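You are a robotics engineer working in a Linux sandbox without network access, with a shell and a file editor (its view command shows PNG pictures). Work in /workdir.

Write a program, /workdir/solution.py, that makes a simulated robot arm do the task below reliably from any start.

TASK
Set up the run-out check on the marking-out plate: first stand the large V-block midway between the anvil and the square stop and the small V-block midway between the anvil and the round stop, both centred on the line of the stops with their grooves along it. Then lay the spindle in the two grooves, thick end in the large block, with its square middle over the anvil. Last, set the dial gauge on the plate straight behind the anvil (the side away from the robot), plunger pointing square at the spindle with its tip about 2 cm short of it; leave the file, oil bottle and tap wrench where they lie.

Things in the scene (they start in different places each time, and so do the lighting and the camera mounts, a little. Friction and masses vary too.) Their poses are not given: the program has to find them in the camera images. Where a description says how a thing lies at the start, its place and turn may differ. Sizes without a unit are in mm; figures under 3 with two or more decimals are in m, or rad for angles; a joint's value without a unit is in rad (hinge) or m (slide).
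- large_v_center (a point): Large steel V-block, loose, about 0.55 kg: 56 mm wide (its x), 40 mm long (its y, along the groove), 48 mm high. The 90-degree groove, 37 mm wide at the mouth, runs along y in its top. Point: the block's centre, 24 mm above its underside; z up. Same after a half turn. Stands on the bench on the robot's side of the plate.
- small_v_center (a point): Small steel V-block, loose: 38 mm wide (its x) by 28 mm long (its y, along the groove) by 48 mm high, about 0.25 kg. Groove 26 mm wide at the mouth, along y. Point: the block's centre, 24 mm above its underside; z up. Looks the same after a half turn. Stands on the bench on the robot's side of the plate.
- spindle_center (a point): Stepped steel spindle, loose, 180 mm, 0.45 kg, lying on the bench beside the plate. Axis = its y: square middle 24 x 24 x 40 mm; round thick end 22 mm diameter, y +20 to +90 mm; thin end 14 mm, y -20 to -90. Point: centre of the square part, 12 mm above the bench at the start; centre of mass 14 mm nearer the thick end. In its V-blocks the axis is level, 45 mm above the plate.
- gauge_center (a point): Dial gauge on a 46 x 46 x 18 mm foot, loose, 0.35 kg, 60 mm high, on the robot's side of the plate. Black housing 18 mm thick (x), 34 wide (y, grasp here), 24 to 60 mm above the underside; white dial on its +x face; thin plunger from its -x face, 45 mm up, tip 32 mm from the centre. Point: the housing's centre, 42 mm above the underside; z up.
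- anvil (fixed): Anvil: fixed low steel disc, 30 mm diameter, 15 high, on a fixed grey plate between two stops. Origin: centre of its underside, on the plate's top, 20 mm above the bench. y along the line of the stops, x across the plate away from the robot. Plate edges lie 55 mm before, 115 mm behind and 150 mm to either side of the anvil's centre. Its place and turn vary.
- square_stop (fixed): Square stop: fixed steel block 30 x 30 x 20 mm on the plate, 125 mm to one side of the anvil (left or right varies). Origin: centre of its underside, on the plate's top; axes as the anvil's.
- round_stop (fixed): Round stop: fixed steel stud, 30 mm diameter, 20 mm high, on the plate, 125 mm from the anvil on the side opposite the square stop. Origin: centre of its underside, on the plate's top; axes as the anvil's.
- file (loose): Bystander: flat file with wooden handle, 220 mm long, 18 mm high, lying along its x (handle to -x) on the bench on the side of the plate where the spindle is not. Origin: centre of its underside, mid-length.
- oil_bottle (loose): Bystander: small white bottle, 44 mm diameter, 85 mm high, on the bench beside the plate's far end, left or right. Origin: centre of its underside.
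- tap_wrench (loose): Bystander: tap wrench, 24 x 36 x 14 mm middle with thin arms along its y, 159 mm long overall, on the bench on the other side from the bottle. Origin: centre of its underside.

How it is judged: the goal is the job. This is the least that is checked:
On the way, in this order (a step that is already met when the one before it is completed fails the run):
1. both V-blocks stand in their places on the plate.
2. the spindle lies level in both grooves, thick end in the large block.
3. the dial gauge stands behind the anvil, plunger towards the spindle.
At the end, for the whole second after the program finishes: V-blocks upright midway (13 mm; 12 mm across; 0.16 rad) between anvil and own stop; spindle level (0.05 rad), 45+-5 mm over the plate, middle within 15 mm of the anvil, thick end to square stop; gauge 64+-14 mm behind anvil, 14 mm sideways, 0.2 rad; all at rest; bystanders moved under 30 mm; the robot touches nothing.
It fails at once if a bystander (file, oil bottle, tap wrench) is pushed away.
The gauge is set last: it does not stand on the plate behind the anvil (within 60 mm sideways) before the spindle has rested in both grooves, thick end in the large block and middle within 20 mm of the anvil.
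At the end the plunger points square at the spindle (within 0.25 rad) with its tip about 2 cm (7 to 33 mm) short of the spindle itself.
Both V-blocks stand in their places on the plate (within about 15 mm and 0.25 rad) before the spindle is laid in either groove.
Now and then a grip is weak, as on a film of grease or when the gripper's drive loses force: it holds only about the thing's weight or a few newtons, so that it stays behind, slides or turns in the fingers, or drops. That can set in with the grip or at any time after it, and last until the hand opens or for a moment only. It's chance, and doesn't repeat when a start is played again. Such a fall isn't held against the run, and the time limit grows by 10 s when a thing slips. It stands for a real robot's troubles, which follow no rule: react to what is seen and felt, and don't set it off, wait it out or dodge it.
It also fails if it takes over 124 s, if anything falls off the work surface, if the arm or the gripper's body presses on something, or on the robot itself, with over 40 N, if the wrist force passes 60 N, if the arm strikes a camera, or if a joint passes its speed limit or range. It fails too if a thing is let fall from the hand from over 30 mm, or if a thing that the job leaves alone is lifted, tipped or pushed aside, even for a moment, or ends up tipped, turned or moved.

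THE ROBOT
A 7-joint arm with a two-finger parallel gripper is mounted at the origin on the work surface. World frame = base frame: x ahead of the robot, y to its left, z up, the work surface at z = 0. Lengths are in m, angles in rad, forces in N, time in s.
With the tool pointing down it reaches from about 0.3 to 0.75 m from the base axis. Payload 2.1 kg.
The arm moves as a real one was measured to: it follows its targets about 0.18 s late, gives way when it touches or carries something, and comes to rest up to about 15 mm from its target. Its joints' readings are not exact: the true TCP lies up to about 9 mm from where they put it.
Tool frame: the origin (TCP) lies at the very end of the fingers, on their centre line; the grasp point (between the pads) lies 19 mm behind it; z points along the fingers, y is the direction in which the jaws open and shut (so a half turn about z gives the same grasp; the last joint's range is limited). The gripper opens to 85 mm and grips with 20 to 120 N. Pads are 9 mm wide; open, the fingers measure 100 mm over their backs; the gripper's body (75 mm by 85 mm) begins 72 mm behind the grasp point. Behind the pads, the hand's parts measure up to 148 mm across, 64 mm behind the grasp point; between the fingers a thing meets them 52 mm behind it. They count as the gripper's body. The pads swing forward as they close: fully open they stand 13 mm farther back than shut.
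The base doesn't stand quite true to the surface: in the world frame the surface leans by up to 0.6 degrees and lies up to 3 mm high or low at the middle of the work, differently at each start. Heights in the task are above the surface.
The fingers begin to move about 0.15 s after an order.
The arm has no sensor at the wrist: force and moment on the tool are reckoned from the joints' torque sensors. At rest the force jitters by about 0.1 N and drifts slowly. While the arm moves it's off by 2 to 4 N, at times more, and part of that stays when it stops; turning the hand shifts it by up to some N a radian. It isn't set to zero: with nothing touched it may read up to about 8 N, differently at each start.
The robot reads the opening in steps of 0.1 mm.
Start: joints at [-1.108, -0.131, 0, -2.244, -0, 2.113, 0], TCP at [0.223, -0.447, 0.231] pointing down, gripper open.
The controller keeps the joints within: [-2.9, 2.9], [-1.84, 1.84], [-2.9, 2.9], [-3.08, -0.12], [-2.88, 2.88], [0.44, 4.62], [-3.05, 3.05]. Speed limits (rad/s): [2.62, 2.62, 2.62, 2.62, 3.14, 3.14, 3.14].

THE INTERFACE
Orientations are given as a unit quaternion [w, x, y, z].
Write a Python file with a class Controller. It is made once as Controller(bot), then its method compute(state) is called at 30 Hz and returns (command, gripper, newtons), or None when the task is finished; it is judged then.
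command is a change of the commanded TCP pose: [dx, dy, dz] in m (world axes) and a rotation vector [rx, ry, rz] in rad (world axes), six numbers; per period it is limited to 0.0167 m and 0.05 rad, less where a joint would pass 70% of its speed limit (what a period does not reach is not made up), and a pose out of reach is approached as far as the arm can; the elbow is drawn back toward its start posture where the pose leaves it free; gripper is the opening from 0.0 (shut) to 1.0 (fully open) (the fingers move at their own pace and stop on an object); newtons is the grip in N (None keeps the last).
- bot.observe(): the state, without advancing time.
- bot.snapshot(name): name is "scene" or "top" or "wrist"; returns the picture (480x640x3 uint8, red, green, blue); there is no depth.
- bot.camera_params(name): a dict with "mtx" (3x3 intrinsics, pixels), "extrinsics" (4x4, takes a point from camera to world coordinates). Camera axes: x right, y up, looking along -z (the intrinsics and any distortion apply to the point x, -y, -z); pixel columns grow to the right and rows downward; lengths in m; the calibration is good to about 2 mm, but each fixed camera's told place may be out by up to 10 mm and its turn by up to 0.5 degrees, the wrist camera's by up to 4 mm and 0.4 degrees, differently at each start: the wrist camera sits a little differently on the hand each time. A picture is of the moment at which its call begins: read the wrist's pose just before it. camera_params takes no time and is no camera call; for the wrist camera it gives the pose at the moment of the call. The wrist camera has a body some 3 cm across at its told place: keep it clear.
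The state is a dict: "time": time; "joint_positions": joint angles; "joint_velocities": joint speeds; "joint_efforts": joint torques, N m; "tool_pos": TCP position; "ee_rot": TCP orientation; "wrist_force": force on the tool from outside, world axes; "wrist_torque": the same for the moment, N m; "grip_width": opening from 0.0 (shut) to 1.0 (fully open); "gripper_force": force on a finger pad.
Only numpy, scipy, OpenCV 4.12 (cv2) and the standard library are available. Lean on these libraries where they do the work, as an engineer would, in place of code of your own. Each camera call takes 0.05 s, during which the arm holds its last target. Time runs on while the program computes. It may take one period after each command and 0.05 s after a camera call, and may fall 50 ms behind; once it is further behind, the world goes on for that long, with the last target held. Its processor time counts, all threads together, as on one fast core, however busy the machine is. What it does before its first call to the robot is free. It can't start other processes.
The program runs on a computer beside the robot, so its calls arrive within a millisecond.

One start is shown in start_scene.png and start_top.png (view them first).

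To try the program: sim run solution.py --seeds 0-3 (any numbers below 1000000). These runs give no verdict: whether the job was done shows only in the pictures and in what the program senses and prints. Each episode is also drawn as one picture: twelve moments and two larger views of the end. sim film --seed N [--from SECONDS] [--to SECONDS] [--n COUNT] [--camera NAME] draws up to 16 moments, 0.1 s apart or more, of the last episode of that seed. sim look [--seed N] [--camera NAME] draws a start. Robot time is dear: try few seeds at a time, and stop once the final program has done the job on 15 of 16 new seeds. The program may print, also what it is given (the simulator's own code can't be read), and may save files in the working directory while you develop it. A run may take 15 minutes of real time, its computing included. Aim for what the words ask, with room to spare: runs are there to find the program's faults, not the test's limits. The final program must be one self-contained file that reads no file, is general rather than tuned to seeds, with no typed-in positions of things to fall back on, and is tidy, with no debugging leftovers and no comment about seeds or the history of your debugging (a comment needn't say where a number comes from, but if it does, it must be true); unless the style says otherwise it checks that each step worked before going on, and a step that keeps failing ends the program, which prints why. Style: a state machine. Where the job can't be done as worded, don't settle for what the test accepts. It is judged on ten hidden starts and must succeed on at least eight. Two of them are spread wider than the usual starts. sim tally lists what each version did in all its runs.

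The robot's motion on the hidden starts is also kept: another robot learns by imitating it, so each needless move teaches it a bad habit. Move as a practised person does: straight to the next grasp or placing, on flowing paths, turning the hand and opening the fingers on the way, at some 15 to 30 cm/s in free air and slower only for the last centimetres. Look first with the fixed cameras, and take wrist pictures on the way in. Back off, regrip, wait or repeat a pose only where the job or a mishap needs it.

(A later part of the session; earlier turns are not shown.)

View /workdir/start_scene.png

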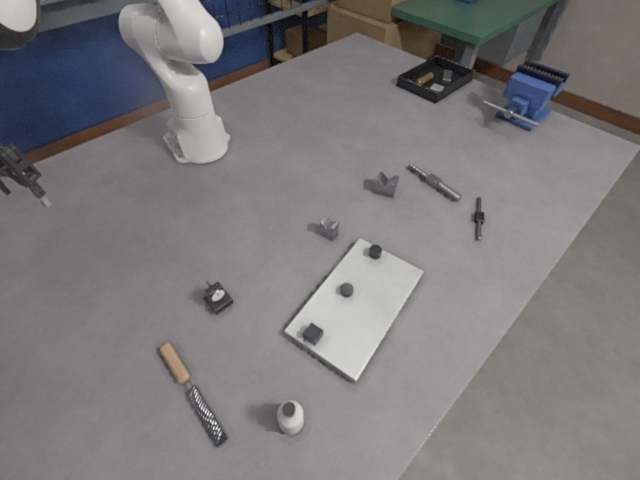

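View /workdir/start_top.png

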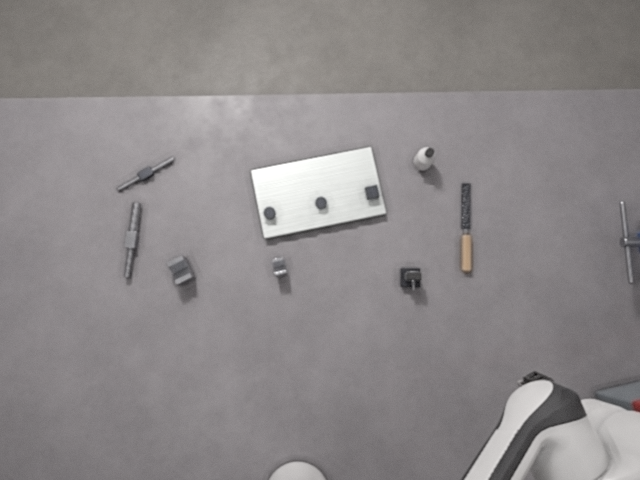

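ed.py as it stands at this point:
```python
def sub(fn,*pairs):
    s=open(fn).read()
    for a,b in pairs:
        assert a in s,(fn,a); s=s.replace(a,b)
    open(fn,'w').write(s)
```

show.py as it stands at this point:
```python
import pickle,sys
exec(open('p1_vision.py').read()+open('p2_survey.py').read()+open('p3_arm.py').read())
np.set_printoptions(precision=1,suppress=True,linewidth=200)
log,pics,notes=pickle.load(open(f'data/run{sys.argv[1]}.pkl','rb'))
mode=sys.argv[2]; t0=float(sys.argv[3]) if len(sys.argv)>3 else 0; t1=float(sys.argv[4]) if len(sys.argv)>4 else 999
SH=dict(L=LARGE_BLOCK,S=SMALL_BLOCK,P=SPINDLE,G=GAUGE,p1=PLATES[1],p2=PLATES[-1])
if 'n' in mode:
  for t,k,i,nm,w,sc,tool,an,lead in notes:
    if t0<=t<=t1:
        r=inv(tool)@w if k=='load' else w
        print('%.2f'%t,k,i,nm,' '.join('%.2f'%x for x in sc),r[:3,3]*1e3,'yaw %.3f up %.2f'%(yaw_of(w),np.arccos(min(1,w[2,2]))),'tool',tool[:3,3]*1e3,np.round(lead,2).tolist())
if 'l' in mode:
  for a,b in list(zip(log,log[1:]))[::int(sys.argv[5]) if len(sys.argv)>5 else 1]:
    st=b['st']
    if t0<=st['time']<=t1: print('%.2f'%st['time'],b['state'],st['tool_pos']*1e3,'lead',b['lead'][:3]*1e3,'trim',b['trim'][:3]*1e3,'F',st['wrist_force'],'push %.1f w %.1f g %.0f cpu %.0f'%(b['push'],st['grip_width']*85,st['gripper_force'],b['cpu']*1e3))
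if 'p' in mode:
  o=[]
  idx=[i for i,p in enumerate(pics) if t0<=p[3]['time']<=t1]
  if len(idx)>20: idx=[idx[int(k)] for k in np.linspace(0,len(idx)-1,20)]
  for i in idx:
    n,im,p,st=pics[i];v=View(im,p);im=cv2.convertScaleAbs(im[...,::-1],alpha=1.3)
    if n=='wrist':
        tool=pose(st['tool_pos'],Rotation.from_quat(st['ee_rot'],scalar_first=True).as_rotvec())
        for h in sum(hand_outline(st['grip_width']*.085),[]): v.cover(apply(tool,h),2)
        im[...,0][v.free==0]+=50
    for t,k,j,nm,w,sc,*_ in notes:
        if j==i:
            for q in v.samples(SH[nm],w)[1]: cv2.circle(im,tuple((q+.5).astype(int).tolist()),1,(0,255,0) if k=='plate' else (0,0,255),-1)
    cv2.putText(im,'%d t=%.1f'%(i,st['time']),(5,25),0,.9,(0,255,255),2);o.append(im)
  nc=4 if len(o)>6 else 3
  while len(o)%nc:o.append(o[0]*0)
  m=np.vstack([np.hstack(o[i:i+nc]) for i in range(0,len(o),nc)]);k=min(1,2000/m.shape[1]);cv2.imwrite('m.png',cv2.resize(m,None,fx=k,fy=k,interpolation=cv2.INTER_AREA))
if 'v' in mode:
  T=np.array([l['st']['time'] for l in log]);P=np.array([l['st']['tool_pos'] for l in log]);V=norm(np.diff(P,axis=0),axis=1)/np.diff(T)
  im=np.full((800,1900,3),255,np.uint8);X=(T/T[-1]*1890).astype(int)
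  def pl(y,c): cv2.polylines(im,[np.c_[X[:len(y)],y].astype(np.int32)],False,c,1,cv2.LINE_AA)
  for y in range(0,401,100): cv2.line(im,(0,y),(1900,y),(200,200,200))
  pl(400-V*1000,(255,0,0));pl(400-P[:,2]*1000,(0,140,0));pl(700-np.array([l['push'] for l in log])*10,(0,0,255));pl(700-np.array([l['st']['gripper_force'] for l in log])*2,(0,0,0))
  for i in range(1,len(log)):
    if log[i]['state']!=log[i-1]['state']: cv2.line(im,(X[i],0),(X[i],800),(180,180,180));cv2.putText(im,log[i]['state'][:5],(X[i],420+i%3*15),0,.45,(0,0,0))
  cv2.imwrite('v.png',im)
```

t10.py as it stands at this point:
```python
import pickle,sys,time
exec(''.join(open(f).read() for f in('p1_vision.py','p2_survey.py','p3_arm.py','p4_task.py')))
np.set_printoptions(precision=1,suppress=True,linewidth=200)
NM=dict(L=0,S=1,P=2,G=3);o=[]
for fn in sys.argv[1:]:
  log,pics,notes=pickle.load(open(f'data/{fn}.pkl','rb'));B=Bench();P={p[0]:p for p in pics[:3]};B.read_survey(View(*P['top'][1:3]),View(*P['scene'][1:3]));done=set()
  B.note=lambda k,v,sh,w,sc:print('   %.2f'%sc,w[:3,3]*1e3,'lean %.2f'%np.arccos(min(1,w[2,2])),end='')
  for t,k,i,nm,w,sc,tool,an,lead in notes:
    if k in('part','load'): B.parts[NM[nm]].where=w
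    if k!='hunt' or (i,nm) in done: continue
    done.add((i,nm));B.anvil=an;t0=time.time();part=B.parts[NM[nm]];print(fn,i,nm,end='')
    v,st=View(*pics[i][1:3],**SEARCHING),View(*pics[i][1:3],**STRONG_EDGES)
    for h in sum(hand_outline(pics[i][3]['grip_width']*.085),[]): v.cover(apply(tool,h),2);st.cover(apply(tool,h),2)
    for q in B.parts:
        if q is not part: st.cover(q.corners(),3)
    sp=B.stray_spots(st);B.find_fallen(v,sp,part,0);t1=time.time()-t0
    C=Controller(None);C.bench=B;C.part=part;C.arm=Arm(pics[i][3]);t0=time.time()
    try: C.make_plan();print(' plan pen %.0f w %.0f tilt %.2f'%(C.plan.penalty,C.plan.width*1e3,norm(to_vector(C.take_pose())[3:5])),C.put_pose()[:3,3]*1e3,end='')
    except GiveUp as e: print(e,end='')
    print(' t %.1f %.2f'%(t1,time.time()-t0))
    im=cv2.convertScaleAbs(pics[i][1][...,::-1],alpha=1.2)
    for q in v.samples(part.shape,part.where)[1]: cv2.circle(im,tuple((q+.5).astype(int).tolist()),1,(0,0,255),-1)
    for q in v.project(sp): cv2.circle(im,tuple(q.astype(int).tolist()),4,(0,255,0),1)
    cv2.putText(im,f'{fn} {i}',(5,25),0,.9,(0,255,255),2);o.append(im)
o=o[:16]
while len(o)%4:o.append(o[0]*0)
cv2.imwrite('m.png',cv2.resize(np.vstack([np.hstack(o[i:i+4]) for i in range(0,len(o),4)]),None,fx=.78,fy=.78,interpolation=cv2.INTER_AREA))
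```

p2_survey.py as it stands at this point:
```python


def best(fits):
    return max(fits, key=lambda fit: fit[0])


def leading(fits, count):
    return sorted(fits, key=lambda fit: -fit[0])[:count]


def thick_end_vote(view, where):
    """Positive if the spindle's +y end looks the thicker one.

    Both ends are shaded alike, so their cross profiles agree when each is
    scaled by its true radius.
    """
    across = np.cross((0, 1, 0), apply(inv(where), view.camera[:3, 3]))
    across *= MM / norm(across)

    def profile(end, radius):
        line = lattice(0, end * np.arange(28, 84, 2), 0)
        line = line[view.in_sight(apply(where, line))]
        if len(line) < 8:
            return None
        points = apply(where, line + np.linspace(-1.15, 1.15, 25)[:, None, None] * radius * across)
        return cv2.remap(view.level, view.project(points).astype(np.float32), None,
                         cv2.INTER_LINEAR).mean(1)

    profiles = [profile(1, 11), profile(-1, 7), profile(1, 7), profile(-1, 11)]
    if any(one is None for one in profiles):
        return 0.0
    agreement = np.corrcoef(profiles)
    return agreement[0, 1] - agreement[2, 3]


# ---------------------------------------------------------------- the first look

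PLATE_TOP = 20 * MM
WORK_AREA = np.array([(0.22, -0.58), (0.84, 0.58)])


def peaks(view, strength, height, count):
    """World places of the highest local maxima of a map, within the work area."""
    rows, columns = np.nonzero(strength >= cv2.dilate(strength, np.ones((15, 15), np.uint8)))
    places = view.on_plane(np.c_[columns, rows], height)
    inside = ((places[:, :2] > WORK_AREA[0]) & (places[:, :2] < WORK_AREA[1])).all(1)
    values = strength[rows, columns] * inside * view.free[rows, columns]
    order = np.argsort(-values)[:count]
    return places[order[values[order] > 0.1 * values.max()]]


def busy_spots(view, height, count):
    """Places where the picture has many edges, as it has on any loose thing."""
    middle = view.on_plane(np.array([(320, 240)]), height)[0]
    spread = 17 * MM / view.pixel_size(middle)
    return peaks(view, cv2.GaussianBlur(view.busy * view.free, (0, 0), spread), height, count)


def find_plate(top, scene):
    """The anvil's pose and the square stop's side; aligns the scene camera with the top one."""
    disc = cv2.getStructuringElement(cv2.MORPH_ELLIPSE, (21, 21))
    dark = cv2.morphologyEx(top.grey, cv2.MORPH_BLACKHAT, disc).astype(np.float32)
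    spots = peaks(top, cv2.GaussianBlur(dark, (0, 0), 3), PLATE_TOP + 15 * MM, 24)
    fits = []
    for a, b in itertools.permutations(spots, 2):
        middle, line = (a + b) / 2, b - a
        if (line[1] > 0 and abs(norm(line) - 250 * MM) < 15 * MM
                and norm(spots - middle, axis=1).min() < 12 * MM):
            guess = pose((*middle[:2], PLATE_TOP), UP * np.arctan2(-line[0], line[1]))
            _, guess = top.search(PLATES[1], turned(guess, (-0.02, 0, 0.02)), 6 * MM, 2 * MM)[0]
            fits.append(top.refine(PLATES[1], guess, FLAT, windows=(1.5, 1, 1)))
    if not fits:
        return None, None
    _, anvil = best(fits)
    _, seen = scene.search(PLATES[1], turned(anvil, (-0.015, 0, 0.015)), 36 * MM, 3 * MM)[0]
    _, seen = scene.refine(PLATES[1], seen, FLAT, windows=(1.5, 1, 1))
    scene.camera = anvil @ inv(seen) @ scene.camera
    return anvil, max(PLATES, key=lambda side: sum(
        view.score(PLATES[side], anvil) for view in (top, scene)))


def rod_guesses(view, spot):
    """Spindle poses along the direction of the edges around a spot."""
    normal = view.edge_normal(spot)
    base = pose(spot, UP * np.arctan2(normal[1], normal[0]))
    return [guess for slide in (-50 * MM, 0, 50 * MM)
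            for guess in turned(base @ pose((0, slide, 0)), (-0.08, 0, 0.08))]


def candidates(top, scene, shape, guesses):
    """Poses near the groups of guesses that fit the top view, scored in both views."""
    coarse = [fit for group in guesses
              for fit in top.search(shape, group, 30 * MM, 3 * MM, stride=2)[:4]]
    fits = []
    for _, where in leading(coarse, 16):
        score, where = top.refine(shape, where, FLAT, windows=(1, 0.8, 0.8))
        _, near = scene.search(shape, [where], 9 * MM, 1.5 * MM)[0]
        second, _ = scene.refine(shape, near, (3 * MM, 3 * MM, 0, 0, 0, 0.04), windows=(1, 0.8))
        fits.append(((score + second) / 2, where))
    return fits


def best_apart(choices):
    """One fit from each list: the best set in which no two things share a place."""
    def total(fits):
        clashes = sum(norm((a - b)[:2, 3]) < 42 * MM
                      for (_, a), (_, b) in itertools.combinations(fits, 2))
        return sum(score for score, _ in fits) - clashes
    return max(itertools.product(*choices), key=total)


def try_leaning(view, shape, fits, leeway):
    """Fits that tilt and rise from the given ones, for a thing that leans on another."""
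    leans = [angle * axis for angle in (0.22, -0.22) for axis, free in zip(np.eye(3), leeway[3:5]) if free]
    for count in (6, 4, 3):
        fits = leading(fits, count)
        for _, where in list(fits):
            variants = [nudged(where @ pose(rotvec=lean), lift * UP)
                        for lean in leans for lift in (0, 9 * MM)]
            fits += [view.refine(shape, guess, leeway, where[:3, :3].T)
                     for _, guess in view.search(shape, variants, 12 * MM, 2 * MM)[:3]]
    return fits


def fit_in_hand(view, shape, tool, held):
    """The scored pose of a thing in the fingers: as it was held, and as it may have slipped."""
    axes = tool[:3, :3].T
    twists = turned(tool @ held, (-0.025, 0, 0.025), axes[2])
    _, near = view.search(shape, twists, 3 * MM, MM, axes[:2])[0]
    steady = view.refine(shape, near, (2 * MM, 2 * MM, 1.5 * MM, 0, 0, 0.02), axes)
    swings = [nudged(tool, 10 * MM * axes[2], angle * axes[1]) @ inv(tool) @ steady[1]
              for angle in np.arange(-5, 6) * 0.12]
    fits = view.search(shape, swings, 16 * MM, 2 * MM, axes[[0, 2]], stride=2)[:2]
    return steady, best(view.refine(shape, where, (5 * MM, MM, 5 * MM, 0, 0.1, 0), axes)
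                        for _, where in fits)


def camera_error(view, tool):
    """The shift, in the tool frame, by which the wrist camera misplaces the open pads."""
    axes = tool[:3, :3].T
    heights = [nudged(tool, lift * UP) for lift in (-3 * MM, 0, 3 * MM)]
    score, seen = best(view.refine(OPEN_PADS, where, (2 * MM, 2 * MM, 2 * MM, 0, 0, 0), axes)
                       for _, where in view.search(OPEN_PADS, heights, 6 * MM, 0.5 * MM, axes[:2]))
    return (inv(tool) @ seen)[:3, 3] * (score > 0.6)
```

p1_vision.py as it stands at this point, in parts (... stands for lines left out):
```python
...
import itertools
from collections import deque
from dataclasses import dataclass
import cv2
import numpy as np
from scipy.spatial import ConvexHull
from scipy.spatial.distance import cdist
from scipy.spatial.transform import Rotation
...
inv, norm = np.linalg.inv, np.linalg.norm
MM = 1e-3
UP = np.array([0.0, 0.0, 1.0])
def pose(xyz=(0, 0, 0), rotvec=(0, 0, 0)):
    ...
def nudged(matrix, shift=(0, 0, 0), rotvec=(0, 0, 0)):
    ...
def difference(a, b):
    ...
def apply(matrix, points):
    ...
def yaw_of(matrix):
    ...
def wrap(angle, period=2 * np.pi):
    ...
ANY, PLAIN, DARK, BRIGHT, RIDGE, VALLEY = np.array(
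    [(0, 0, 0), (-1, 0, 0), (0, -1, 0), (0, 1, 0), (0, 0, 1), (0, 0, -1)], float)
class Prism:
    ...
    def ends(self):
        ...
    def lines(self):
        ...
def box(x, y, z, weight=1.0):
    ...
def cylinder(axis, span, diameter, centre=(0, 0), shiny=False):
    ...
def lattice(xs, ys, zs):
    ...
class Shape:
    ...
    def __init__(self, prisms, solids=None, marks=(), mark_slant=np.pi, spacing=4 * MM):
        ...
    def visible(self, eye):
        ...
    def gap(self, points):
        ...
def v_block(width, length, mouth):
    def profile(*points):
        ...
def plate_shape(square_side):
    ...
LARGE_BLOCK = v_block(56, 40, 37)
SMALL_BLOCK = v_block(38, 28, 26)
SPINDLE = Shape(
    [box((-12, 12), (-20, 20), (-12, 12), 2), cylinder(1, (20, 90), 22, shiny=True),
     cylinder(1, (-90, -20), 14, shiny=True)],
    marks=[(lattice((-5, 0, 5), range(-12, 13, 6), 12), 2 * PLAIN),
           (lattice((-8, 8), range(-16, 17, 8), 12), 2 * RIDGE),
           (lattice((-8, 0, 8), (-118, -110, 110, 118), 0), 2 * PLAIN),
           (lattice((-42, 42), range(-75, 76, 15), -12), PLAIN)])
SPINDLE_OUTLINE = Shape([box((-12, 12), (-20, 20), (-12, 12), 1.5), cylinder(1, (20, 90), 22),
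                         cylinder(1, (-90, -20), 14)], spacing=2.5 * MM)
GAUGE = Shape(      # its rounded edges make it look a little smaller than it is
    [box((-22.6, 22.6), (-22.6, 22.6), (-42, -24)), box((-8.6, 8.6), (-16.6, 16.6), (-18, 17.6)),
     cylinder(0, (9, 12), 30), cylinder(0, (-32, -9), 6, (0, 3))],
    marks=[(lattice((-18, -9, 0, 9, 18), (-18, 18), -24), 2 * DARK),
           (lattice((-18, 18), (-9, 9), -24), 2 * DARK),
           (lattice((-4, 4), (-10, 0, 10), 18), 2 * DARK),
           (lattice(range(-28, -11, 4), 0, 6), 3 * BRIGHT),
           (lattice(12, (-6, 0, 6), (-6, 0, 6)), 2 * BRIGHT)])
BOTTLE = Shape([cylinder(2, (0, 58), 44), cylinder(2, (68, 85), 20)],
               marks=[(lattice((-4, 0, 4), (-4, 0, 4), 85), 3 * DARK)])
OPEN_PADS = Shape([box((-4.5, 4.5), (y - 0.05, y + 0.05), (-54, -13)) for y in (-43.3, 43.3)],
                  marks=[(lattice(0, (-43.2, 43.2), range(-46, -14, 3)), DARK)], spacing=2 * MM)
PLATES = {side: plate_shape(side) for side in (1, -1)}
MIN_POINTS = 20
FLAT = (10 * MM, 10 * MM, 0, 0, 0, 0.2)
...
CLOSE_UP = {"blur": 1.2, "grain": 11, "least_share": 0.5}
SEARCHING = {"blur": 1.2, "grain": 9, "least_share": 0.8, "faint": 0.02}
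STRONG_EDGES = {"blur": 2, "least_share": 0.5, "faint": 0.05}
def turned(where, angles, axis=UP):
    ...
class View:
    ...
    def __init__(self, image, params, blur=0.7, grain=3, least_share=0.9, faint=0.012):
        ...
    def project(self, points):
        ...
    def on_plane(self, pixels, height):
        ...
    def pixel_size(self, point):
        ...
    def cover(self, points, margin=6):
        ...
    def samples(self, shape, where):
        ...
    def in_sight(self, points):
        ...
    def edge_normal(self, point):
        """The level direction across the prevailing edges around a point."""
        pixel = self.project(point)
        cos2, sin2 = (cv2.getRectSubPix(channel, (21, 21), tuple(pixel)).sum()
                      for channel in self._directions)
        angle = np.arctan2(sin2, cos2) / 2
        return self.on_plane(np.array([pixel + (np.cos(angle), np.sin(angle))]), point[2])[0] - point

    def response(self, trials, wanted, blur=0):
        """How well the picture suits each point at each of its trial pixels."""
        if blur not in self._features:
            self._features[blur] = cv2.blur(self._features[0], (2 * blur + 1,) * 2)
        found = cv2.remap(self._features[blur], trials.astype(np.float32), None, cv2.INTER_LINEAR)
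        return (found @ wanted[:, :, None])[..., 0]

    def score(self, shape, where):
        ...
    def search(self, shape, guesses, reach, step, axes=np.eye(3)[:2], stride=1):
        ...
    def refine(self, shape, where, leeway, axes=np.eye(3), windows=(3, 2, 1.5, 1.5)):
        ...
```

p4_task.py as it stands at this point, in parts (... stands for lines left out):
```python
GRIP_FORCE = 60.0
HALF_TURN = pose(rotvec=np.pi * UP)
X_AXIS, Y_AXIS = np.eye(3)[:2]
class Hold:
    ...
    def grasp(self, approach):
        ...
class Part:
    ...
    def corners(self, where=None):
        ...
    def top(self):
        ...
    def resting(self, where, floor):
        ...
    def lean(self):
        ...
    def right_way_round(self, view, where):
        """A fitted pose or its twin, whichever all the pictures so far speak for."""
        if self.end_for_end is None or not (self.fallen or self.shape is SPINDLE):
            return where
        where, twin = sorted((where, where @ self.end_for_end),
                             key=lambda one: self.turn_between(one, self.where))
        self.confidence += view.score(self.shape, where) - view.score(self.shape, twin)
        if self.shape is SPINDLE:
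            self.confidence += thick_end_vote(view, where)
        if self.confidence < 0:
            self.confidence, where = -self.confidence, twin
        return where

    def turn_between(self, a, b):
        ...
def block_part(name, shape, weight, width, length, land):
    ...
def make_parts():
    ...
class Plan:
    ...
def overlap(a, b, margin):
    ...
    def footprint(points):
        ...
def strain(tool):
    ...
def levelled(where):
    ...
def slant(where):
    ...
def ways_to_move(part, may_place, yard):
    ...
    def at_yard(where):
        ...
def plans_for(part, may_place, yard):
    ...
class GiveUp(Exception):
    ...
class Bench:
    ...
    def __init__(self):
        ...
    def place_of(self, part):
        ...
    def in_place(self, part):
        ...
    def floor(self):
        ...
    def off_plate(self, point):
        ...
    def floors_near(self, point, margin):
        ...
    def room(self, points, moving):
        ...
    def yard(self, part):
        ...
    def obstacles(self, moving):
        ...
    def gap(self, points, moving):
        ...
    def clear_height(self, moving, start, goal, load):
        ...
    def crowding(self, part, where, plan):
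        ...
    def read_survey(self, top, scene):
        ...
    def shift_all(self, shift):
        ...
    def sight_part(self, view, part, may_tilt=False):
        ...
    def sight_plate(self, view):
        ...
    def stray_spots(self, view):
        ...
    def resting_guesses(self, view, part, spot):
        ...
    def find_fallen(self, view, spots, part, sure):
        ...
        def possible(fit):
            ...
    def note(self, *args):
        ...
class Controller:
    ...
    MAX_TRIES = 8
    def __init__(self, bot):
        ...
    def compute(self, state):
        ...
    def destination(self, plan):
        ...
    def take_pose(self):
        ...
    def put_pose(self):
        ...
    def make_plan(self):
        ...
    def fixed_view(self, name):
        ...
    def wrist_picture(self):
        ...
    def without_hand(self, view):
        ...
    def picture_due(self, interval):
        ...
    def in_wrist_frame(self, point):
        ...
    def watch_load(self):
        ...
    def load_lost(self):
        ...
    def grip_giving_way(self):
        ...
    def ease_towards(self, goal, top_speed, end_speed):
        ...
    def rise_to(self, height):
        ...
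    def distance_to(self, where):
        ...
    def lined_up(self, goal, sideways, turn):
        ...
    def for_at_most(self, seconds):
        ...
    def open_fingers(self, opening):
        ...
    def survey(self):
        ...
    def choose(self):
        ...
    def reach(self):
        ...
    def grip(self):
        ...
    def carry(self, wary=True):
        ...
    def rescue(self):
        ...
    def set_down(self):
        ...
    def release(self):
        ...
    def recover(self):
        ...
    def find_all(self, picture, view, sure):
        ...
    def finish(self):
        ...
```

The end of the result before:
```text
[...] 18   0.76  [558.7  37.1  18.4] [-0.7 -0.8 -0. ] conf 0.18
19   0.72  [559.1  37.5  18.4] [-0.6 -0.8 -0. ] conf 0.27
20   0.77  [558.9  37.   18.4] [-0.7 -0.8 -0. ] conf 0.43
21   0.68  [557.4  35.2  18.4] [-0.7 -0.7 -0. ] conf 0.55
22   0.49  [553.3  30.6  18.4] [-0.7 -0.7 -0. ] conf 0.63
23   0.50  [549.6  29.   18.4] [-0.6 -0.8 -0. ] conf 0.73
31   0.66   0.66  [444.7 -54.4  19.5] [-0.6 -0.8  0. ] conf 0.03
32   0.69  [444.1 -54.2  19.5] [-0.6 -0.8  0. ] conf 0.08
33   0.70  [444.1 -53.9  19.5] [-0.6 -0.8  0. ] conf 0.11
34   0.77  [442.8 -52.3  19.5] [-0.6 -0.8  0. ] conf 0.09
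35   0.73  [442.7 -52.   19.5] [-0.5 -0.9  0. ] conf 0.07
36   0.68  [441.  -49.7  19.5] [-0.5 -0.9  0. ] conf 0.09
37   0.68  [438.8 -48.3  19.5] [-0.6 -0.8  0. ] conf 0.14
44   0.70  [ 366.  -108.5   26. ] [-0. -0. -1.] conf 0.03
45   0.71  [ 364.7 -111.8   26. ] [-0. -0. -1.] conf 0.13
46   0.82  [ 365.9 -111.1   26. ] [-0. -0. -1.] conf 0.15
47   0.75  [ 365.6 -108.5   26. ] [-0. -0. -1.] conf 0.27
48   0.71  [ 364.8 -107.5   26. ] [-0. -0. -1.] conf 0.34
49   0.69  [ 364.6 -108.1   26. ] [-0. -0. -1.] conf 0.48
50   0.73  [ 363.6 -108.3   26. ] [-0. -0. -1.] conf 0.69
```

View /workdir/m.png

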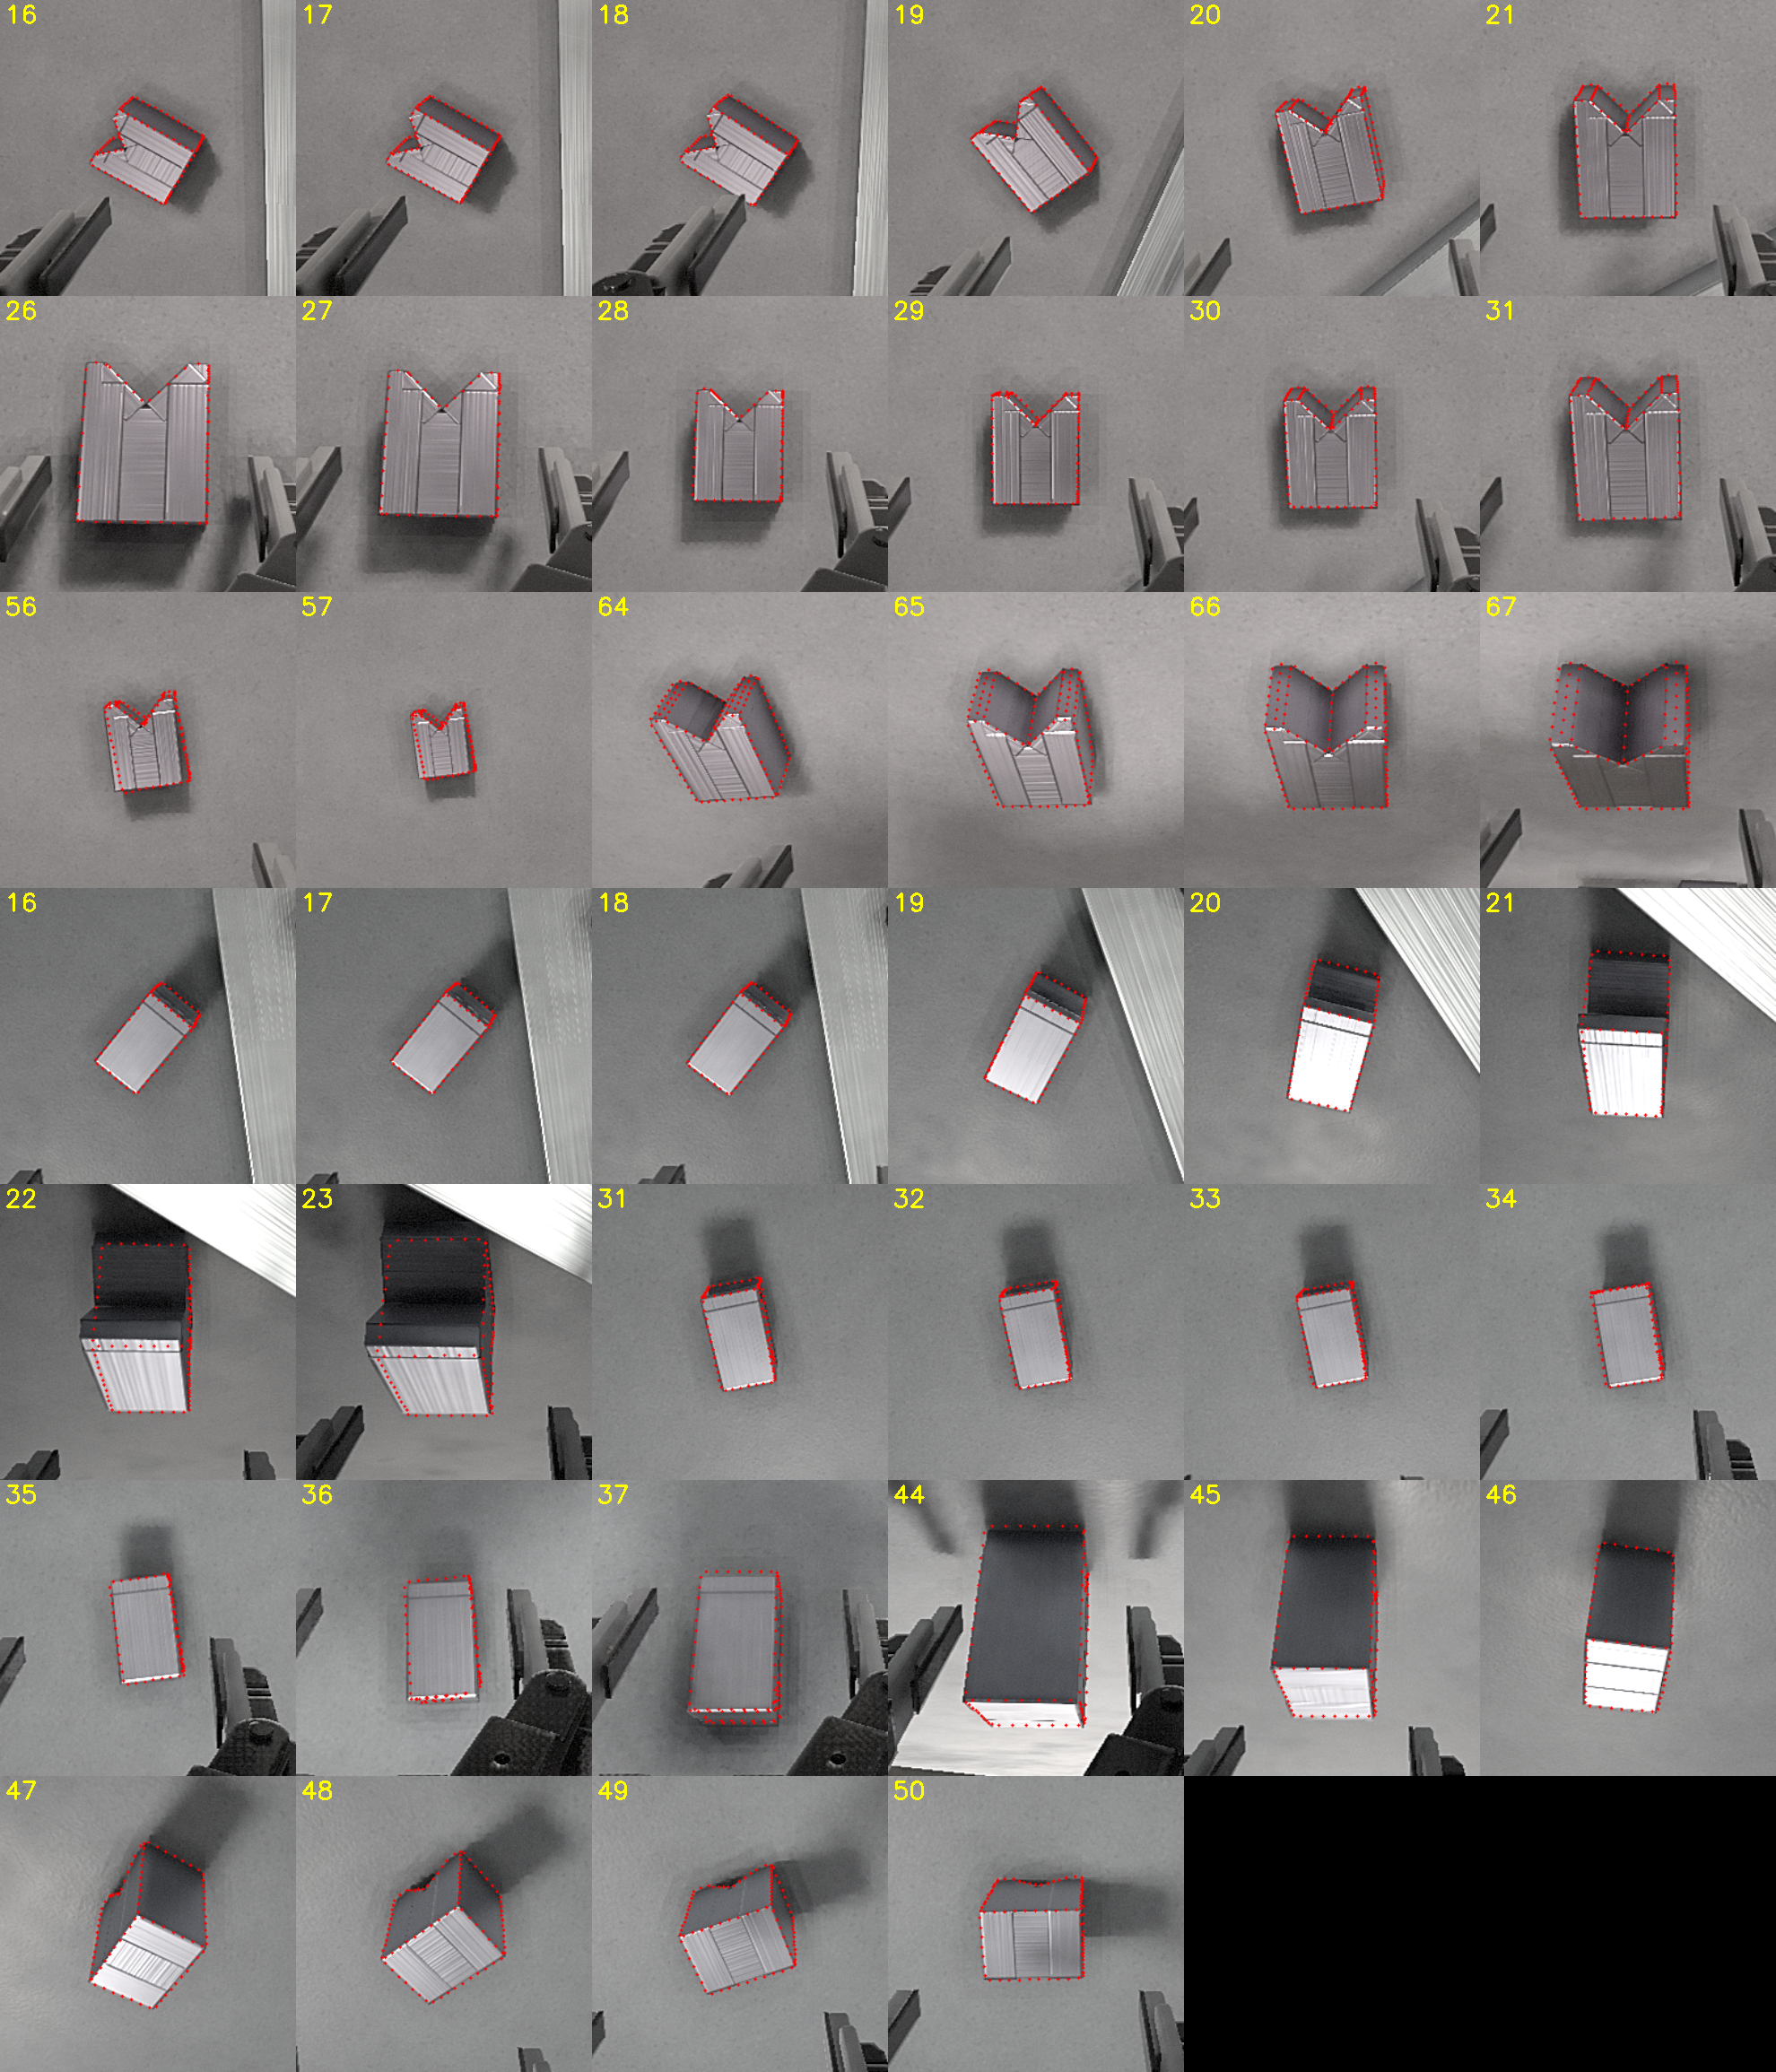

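```bash
cd /workdir; export OMP_NUM_THREADS=1; python3 show.py 6 n 6 30 | grep -v "load\|plate" | cut -c1-80;cat > t12.py <<'EOF'
import pickle,sys,time
exec(''.join(open(f).read() for f in('p1_vision.py','p2_survey.py','p3_arm.py','p4_task.py')))
o=[]
for fn in ('drop5','drop6','drop7','drop8','run1','run2','run3','run4'):
  log,pics,notes=pickle.load(open(f'data/{fn}.pkl','rb'))
  for t,k,i,nm,w,sc,tool,an,lead in notes:
    if k=='part' and nm in 'LS' and sc[0]>.65:
      v=View(*pics[i][1:3]);e=apply(inv(w),v.camera[:3,3]);W,L=(28,20) if nm=='L' else (19,14)
      if abs(e[0])/norm(e)>.45:
        zs=np.arange(28,-28,-.25);ys=np.arange(-L-4,L+4,.25)
        P=np.stack(np.broadcast_arrays(W*np.sign(e[0]),ys[None],zs[:,None]),-1)*MM
        im=cv2.remap(v.grey,v.project(apply(w,P)).astype(np.float32),None,1);im=cv2.resize(cv2.normalize(im,None,0,255,32),(160,224))
        cv2.putText(im,f'{nm}{fn[-1]} {i}',(2,215),0,.6,255,2);o.append((nm,im))
o=[im for nm,im in sorted(o,key=lambda a:a[0])][:48]
while len(o)%12:o.append(o[0]*0)
cv2.imwrite('m.png',np.vstack([np.hstack(o[i:i+12]) for i in range(0,len(o),12)]))
EOF
python3 t12.py
```

View /workdir/m.png

```text
7.90 hunt 8 L 0.52 [ 608.4 -167.7   24. ] yaw -1.122 up 1.57 tool [ 658.8 -108.9
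7.90 hunt 8 L 0.52 [ 608.4 -167.7   24. ] yaw -1.122 up 1.57 tool [ 658.8 -108.9
9.96 part 9 S 0.81 [457.  -96.   24.5] yaw 0.040 up 0.00 tool [ 661.4 -105.3  27
9.96 hunt 9 L 0.61 [ 608.1 -171.    23.4] yaw -1.113 up 1.57 tool [ 661.4 -105.3
9.96 hunt 9 L 0.61 [ 608.1 -171.    23.4] yaw -1.113 up 1.57 tool [ 661.4 -105.3
10.97 part 10 L 0.64 [ 608.4 -170.5   24.9] yaw -1.111 up 1.57 tool [ 661.2 -105
11.36 part 11 L 0.61 [ 608.2 -170.    25.6] yaw -1.110 up 1.57 tool [ 659.6 -107
11.74 part 12 L 0.63 [ 607.6 -167.1   25.8] yaw -1.100 up 1.57 tool [ 642.4 -127
12.12 part 13 L 0.67 [ 606.2 -164.    22.3] yaw -1.096 up 1.57 tool [ 619.5 -155
12.51 part 14 L 0.69 [ 604.6 -161.8   19. ] yaw -1.091 up 1.57 tool [ 609.  -166
16.59 part 19 L 0.67 [ 372.7 -254.4   23.8] yaw -0.562 up 1.56 tool [ 371.3 -257
17.21 part 20 L 0.53 [ 376.8 -248.1   23.9] yaw -0.572 up 1.57 tool [ 370.8 -256
17.59 part 21 L 0.72 [ 370.3 -257.6   21.6] yaw -0.563 up 1.57 tool [ 371.5 -252
17.94 part 22 L 0.79 [ 368.6 -257.2   21.3] yaw -0.565 up 1.57 tool [ 373.7 -250
18.32 part 23 L 0.77 [ 367.  -255.6   20.9] yaw -0.577 up 1.57 tool [ 375.4 -250
18.68 part 24 L 0.63 [ 366.2 -253.5   20.6] yaw -0.564 up 1.57 tool [ 371.  -255
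23.96 part 31 L 0.39 [ 360.6 -262.5   27.5] yaw -0.591 up 0.02 tool [ 366.1 -263
26.21 hunt 32 L 0.75 [ 365.8 -259.7   27.3] yaw 2.541 up 0.00 tool [ 369.4 -254.
26.21 hunt 32 L 0.75 [ 365.8 -259.7   27.3] yaw 2.541 up 0.00 tool [ 369.4 -254.
26.83 part 33 L 0.81 [ 365.1 -259.6   26.4] yaw 2.559 up 0.00 tool [ 370.2 -256.
27.22 part 34 L 0.81 [ 365.1 -259.1   26.2] yaw 2.562 up 0.00 tool [ 370.8 -257.
27.57 part 35 L 0.82 [ 365.5 -257.4   26.5] yaw 2.554 up 0.00 tool [ 366.7 -259.
27.95 part 36 L 0.71 [ 366.  -255.7   27. ] yaw 2.555 up 0.00 tool [ 366.3 -259.
```

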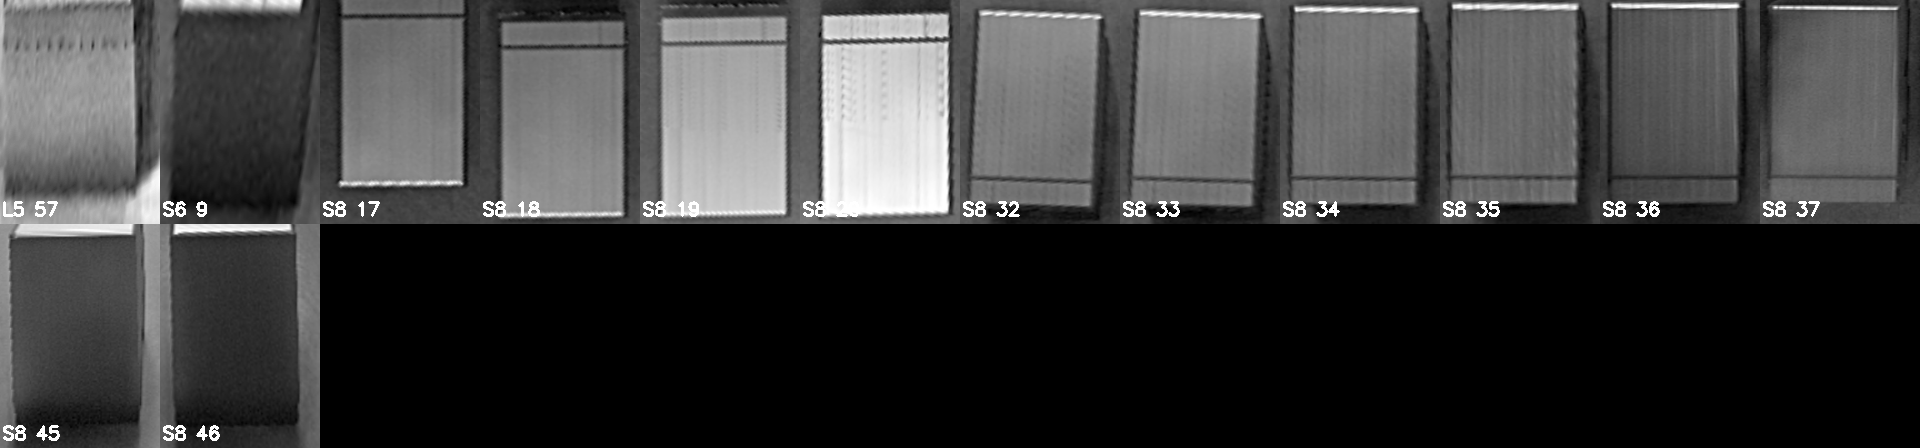

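```bash
cd /workdir; export OMP_NUM_THREADS=1; cat > e2.py <<'EOF'
from ed import sub
sub('p2_survey.py',
("""        return cv2.remap(view.level, view.project(points).astype(np.float32), None,
                         cv2.INTER_LINEAR).mean(1)
""","""        return view.mean_levels(points)
"""),
("""    return agreement[0, 1] - agreement[2, 3]
""",'''    return agreement[0, 1] - agreement[2, 3]


def groove_end_vote(view, shape, where):
    """Positive if the dark seam below a V-block's lands shows at the +z end of its side."""
    eye = apply(inv(where), view.camera[:3, 3])
    if abs(eye[0]) < 0.6 * norm(eye):
        return 0.0
    half_width, half_length, _ = shape.corners.max(0) / MM
    line = lattice(np.sign(eye[0]) * half_width, np.linspace(-0.7, 0.7, 20) * half_length, 0)
    depths = []
    for end in (1, -1):
        heights = end * np.arange(11, 20, 0.5) * MM
        profile = view.mean_levels(apply(where, line + heights[:, None, None] * UP))
        depths.append(np.median(profile) - profile.min())
    return np.clip(4 * (depths[0] - depths[1]), -0.3, 0.3)
'''))
sub('p1_vision.py',("""    def response(self""",'''    def mean_levels(self, lines):
        """The picture's mean log brightness along each of some rows of points."""
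        pixels = self.project(lines).astype(np.float32)
        return cv2.remap(self.level, pixels, None, cv2.INTER_LINEAR).mean(1)

    def response(self'''))
sub('p4_task.py',("""        if self.shape is SPINDLE:
            self.confidence += thick_end_vote(view, where)
""","""        self.confidence += (thick_end_vote(view, where) if self.shape is SPINDLE
                            else groove_end_vote(view, self.shape, where))
"""),
("""        where, twin = sorted((where, where @ self.end_for_end),
                             key=lambda one: self.turn_between(one, self.where))
""","""        twin = where @ self.end_for_end
        if self.turn_between(twin, self.where) < self.turn_between(where, self.where):
            where, twin = twin, where
"""))
EOF
python3 e2.py; python3 t11.py drop8 S 16-23 31-37 44-50;python3 t11.py drop6 L 8-14 19-24 32-36; python3 -c "
import cv2,numpy as np
cv2.imwrite('m.png',np.vstack([cv2.imread('drop6.png'),cv2.imread('drop8.png')]))"
```

View /workdir/m.png

```text
16   0.68   0.68  [558.9  36.9  18.4] [0.7 0.8 0. ] conf 0.24
17   0.69  [558.7  37.   18.4] [0.7 0.8 0. ] conf 0.48
18   0.71  [558.7  37.   18.4] [0.7 0.8 0. ] conf 0.73
19   0.63  [559.1  37.6  18.4] [0.6 0.8 0. ] conf 0.95
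20   0.65  [556.8  34.2  18.4] [0.7 0.8 0. ] conf 1.21
21   0.58  [552.9  29.7  18.4] [0.6 0.8 0. ] conf 1.05
22   0.56  [550.4  29.7  18.4] [0.6 0.8 0. ] conf 1.17
23   0.48  [547.   27.5  18.4] [0.6 0.8 0. ] conf 1.25
31   0.66   0.66  [444.7 -54.4  19.5] [ 0.6  0.8 -0. ] conf 0.27
32   0.66  [444.6 -54.7  19.5] [ 0.6  0.8 -0. ] conf 0.58
33   0.69  [444.7 -54.4  19.5] [ 0.6  0.8 -0. ] conf 0.91
34   0.78  [442.8 -52.3  19.5] [ 0.6  0.8 -0. ] conf 1.22
35   0.77  [442.5 -51.9  19.5] [ 0.5  0.8 -0. ] conf 1.55
36   0.78  [440.8 -51.6  19.5] [ 0.6  0.8 -0. ] conf 1.85
37   0.62  [438.4 -49.3  19.5] [ 0.6  0.8 -0. ] conf 2.15
44   0.70  [ 366.  -108.5   26. ] [-0. -0. -1.] conf 0.33
45   0.71  [ 364.7 -111.8   26. ] [-0. -0. -1.] conf 0.73
46   0.82  [ 365.9 -111.1   26. ] [-0. -0. -1.] conf 1.05
47   0.75  [ 365.6 -108.5   26. ] [-0. -0. -1.] conf 1.17
48   0.71  [ 364.8 -107.5   26. ] [-0. -0. -1.] conf 1.24
49   0.69  [ 364.6 -108.1   26. ] [-0. -0. -1.] conf 1.38
50   0.73  [ 363.6 -108.3   26. ] [-0. -0. -1.] conf 1.59
8   0.52   0.52  [ 608.4 -167.7   24. ] [-0.9 -0.4  0. ] conf 0.28
9   0.61   0.61  [ 608.1 -171.    23.4] [-0.9 -0.4  0. ] conf 0.30
10   0.63  [ 608.1 -171.    23.4] [-0.9 -0.4  0. ] conf 0.62
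11   0.61  [ 607.9 -170.7   23.4] [-0.9 -0.4  0. ] conf 0.91
12   0.63  [ 607.2 -167.8   23.4] [-0.9 -0.5  0. ] conf 1.23
13   0.66  [ 606.5 -163.8   23.4] [-0.9 -0.5  0. ] conf 1.58
14   0.62  [ 605.9 -161.5   23.4] [-0.9 -0.5  0. ] conf 1.93
19   0.68  [ 372.6 -254.5   23.8] [-0.5 -0.8  0. ] conf 0.34
20   0.52  [ 376.8 -248.2   23.8] [-0.5 -0.8  0. ] conf 0.51
21   0.70  [ 370.7 -257.3   23.8] [-0.5 -0.8  0. ] conf 0.81
22   0.77  [ 368.9 -257.2   23.8] [-0.5 -0.8  0. ] conf 1.13
23   0.71  [ 367.1 -255.9   23.8] [-0.5 -0.8  0. ] conf 1.37
24   0.66  [ 365.5 -254.2   23.8] [-0.5 -0.8  0. ] conf 1.55
32   0.75   0.75  [ 365.8 -259.7   27.3] [0. 0. 1.] conf 0.25
33   0.81  [ 365.1 -259.6   26.4] [0. 0. 1.] conf 0.51
34   0.81  [ 365.1 -259.1   26.2] [0. 0. 1.] conf 0.76
35   0.82  [ 365.5 -257.4   26.5] [0. 0. 1.] conf 1.05
36   0.71  [ 366.  -255.7   27. ] [0. 0. 1.] conf 1.23
```

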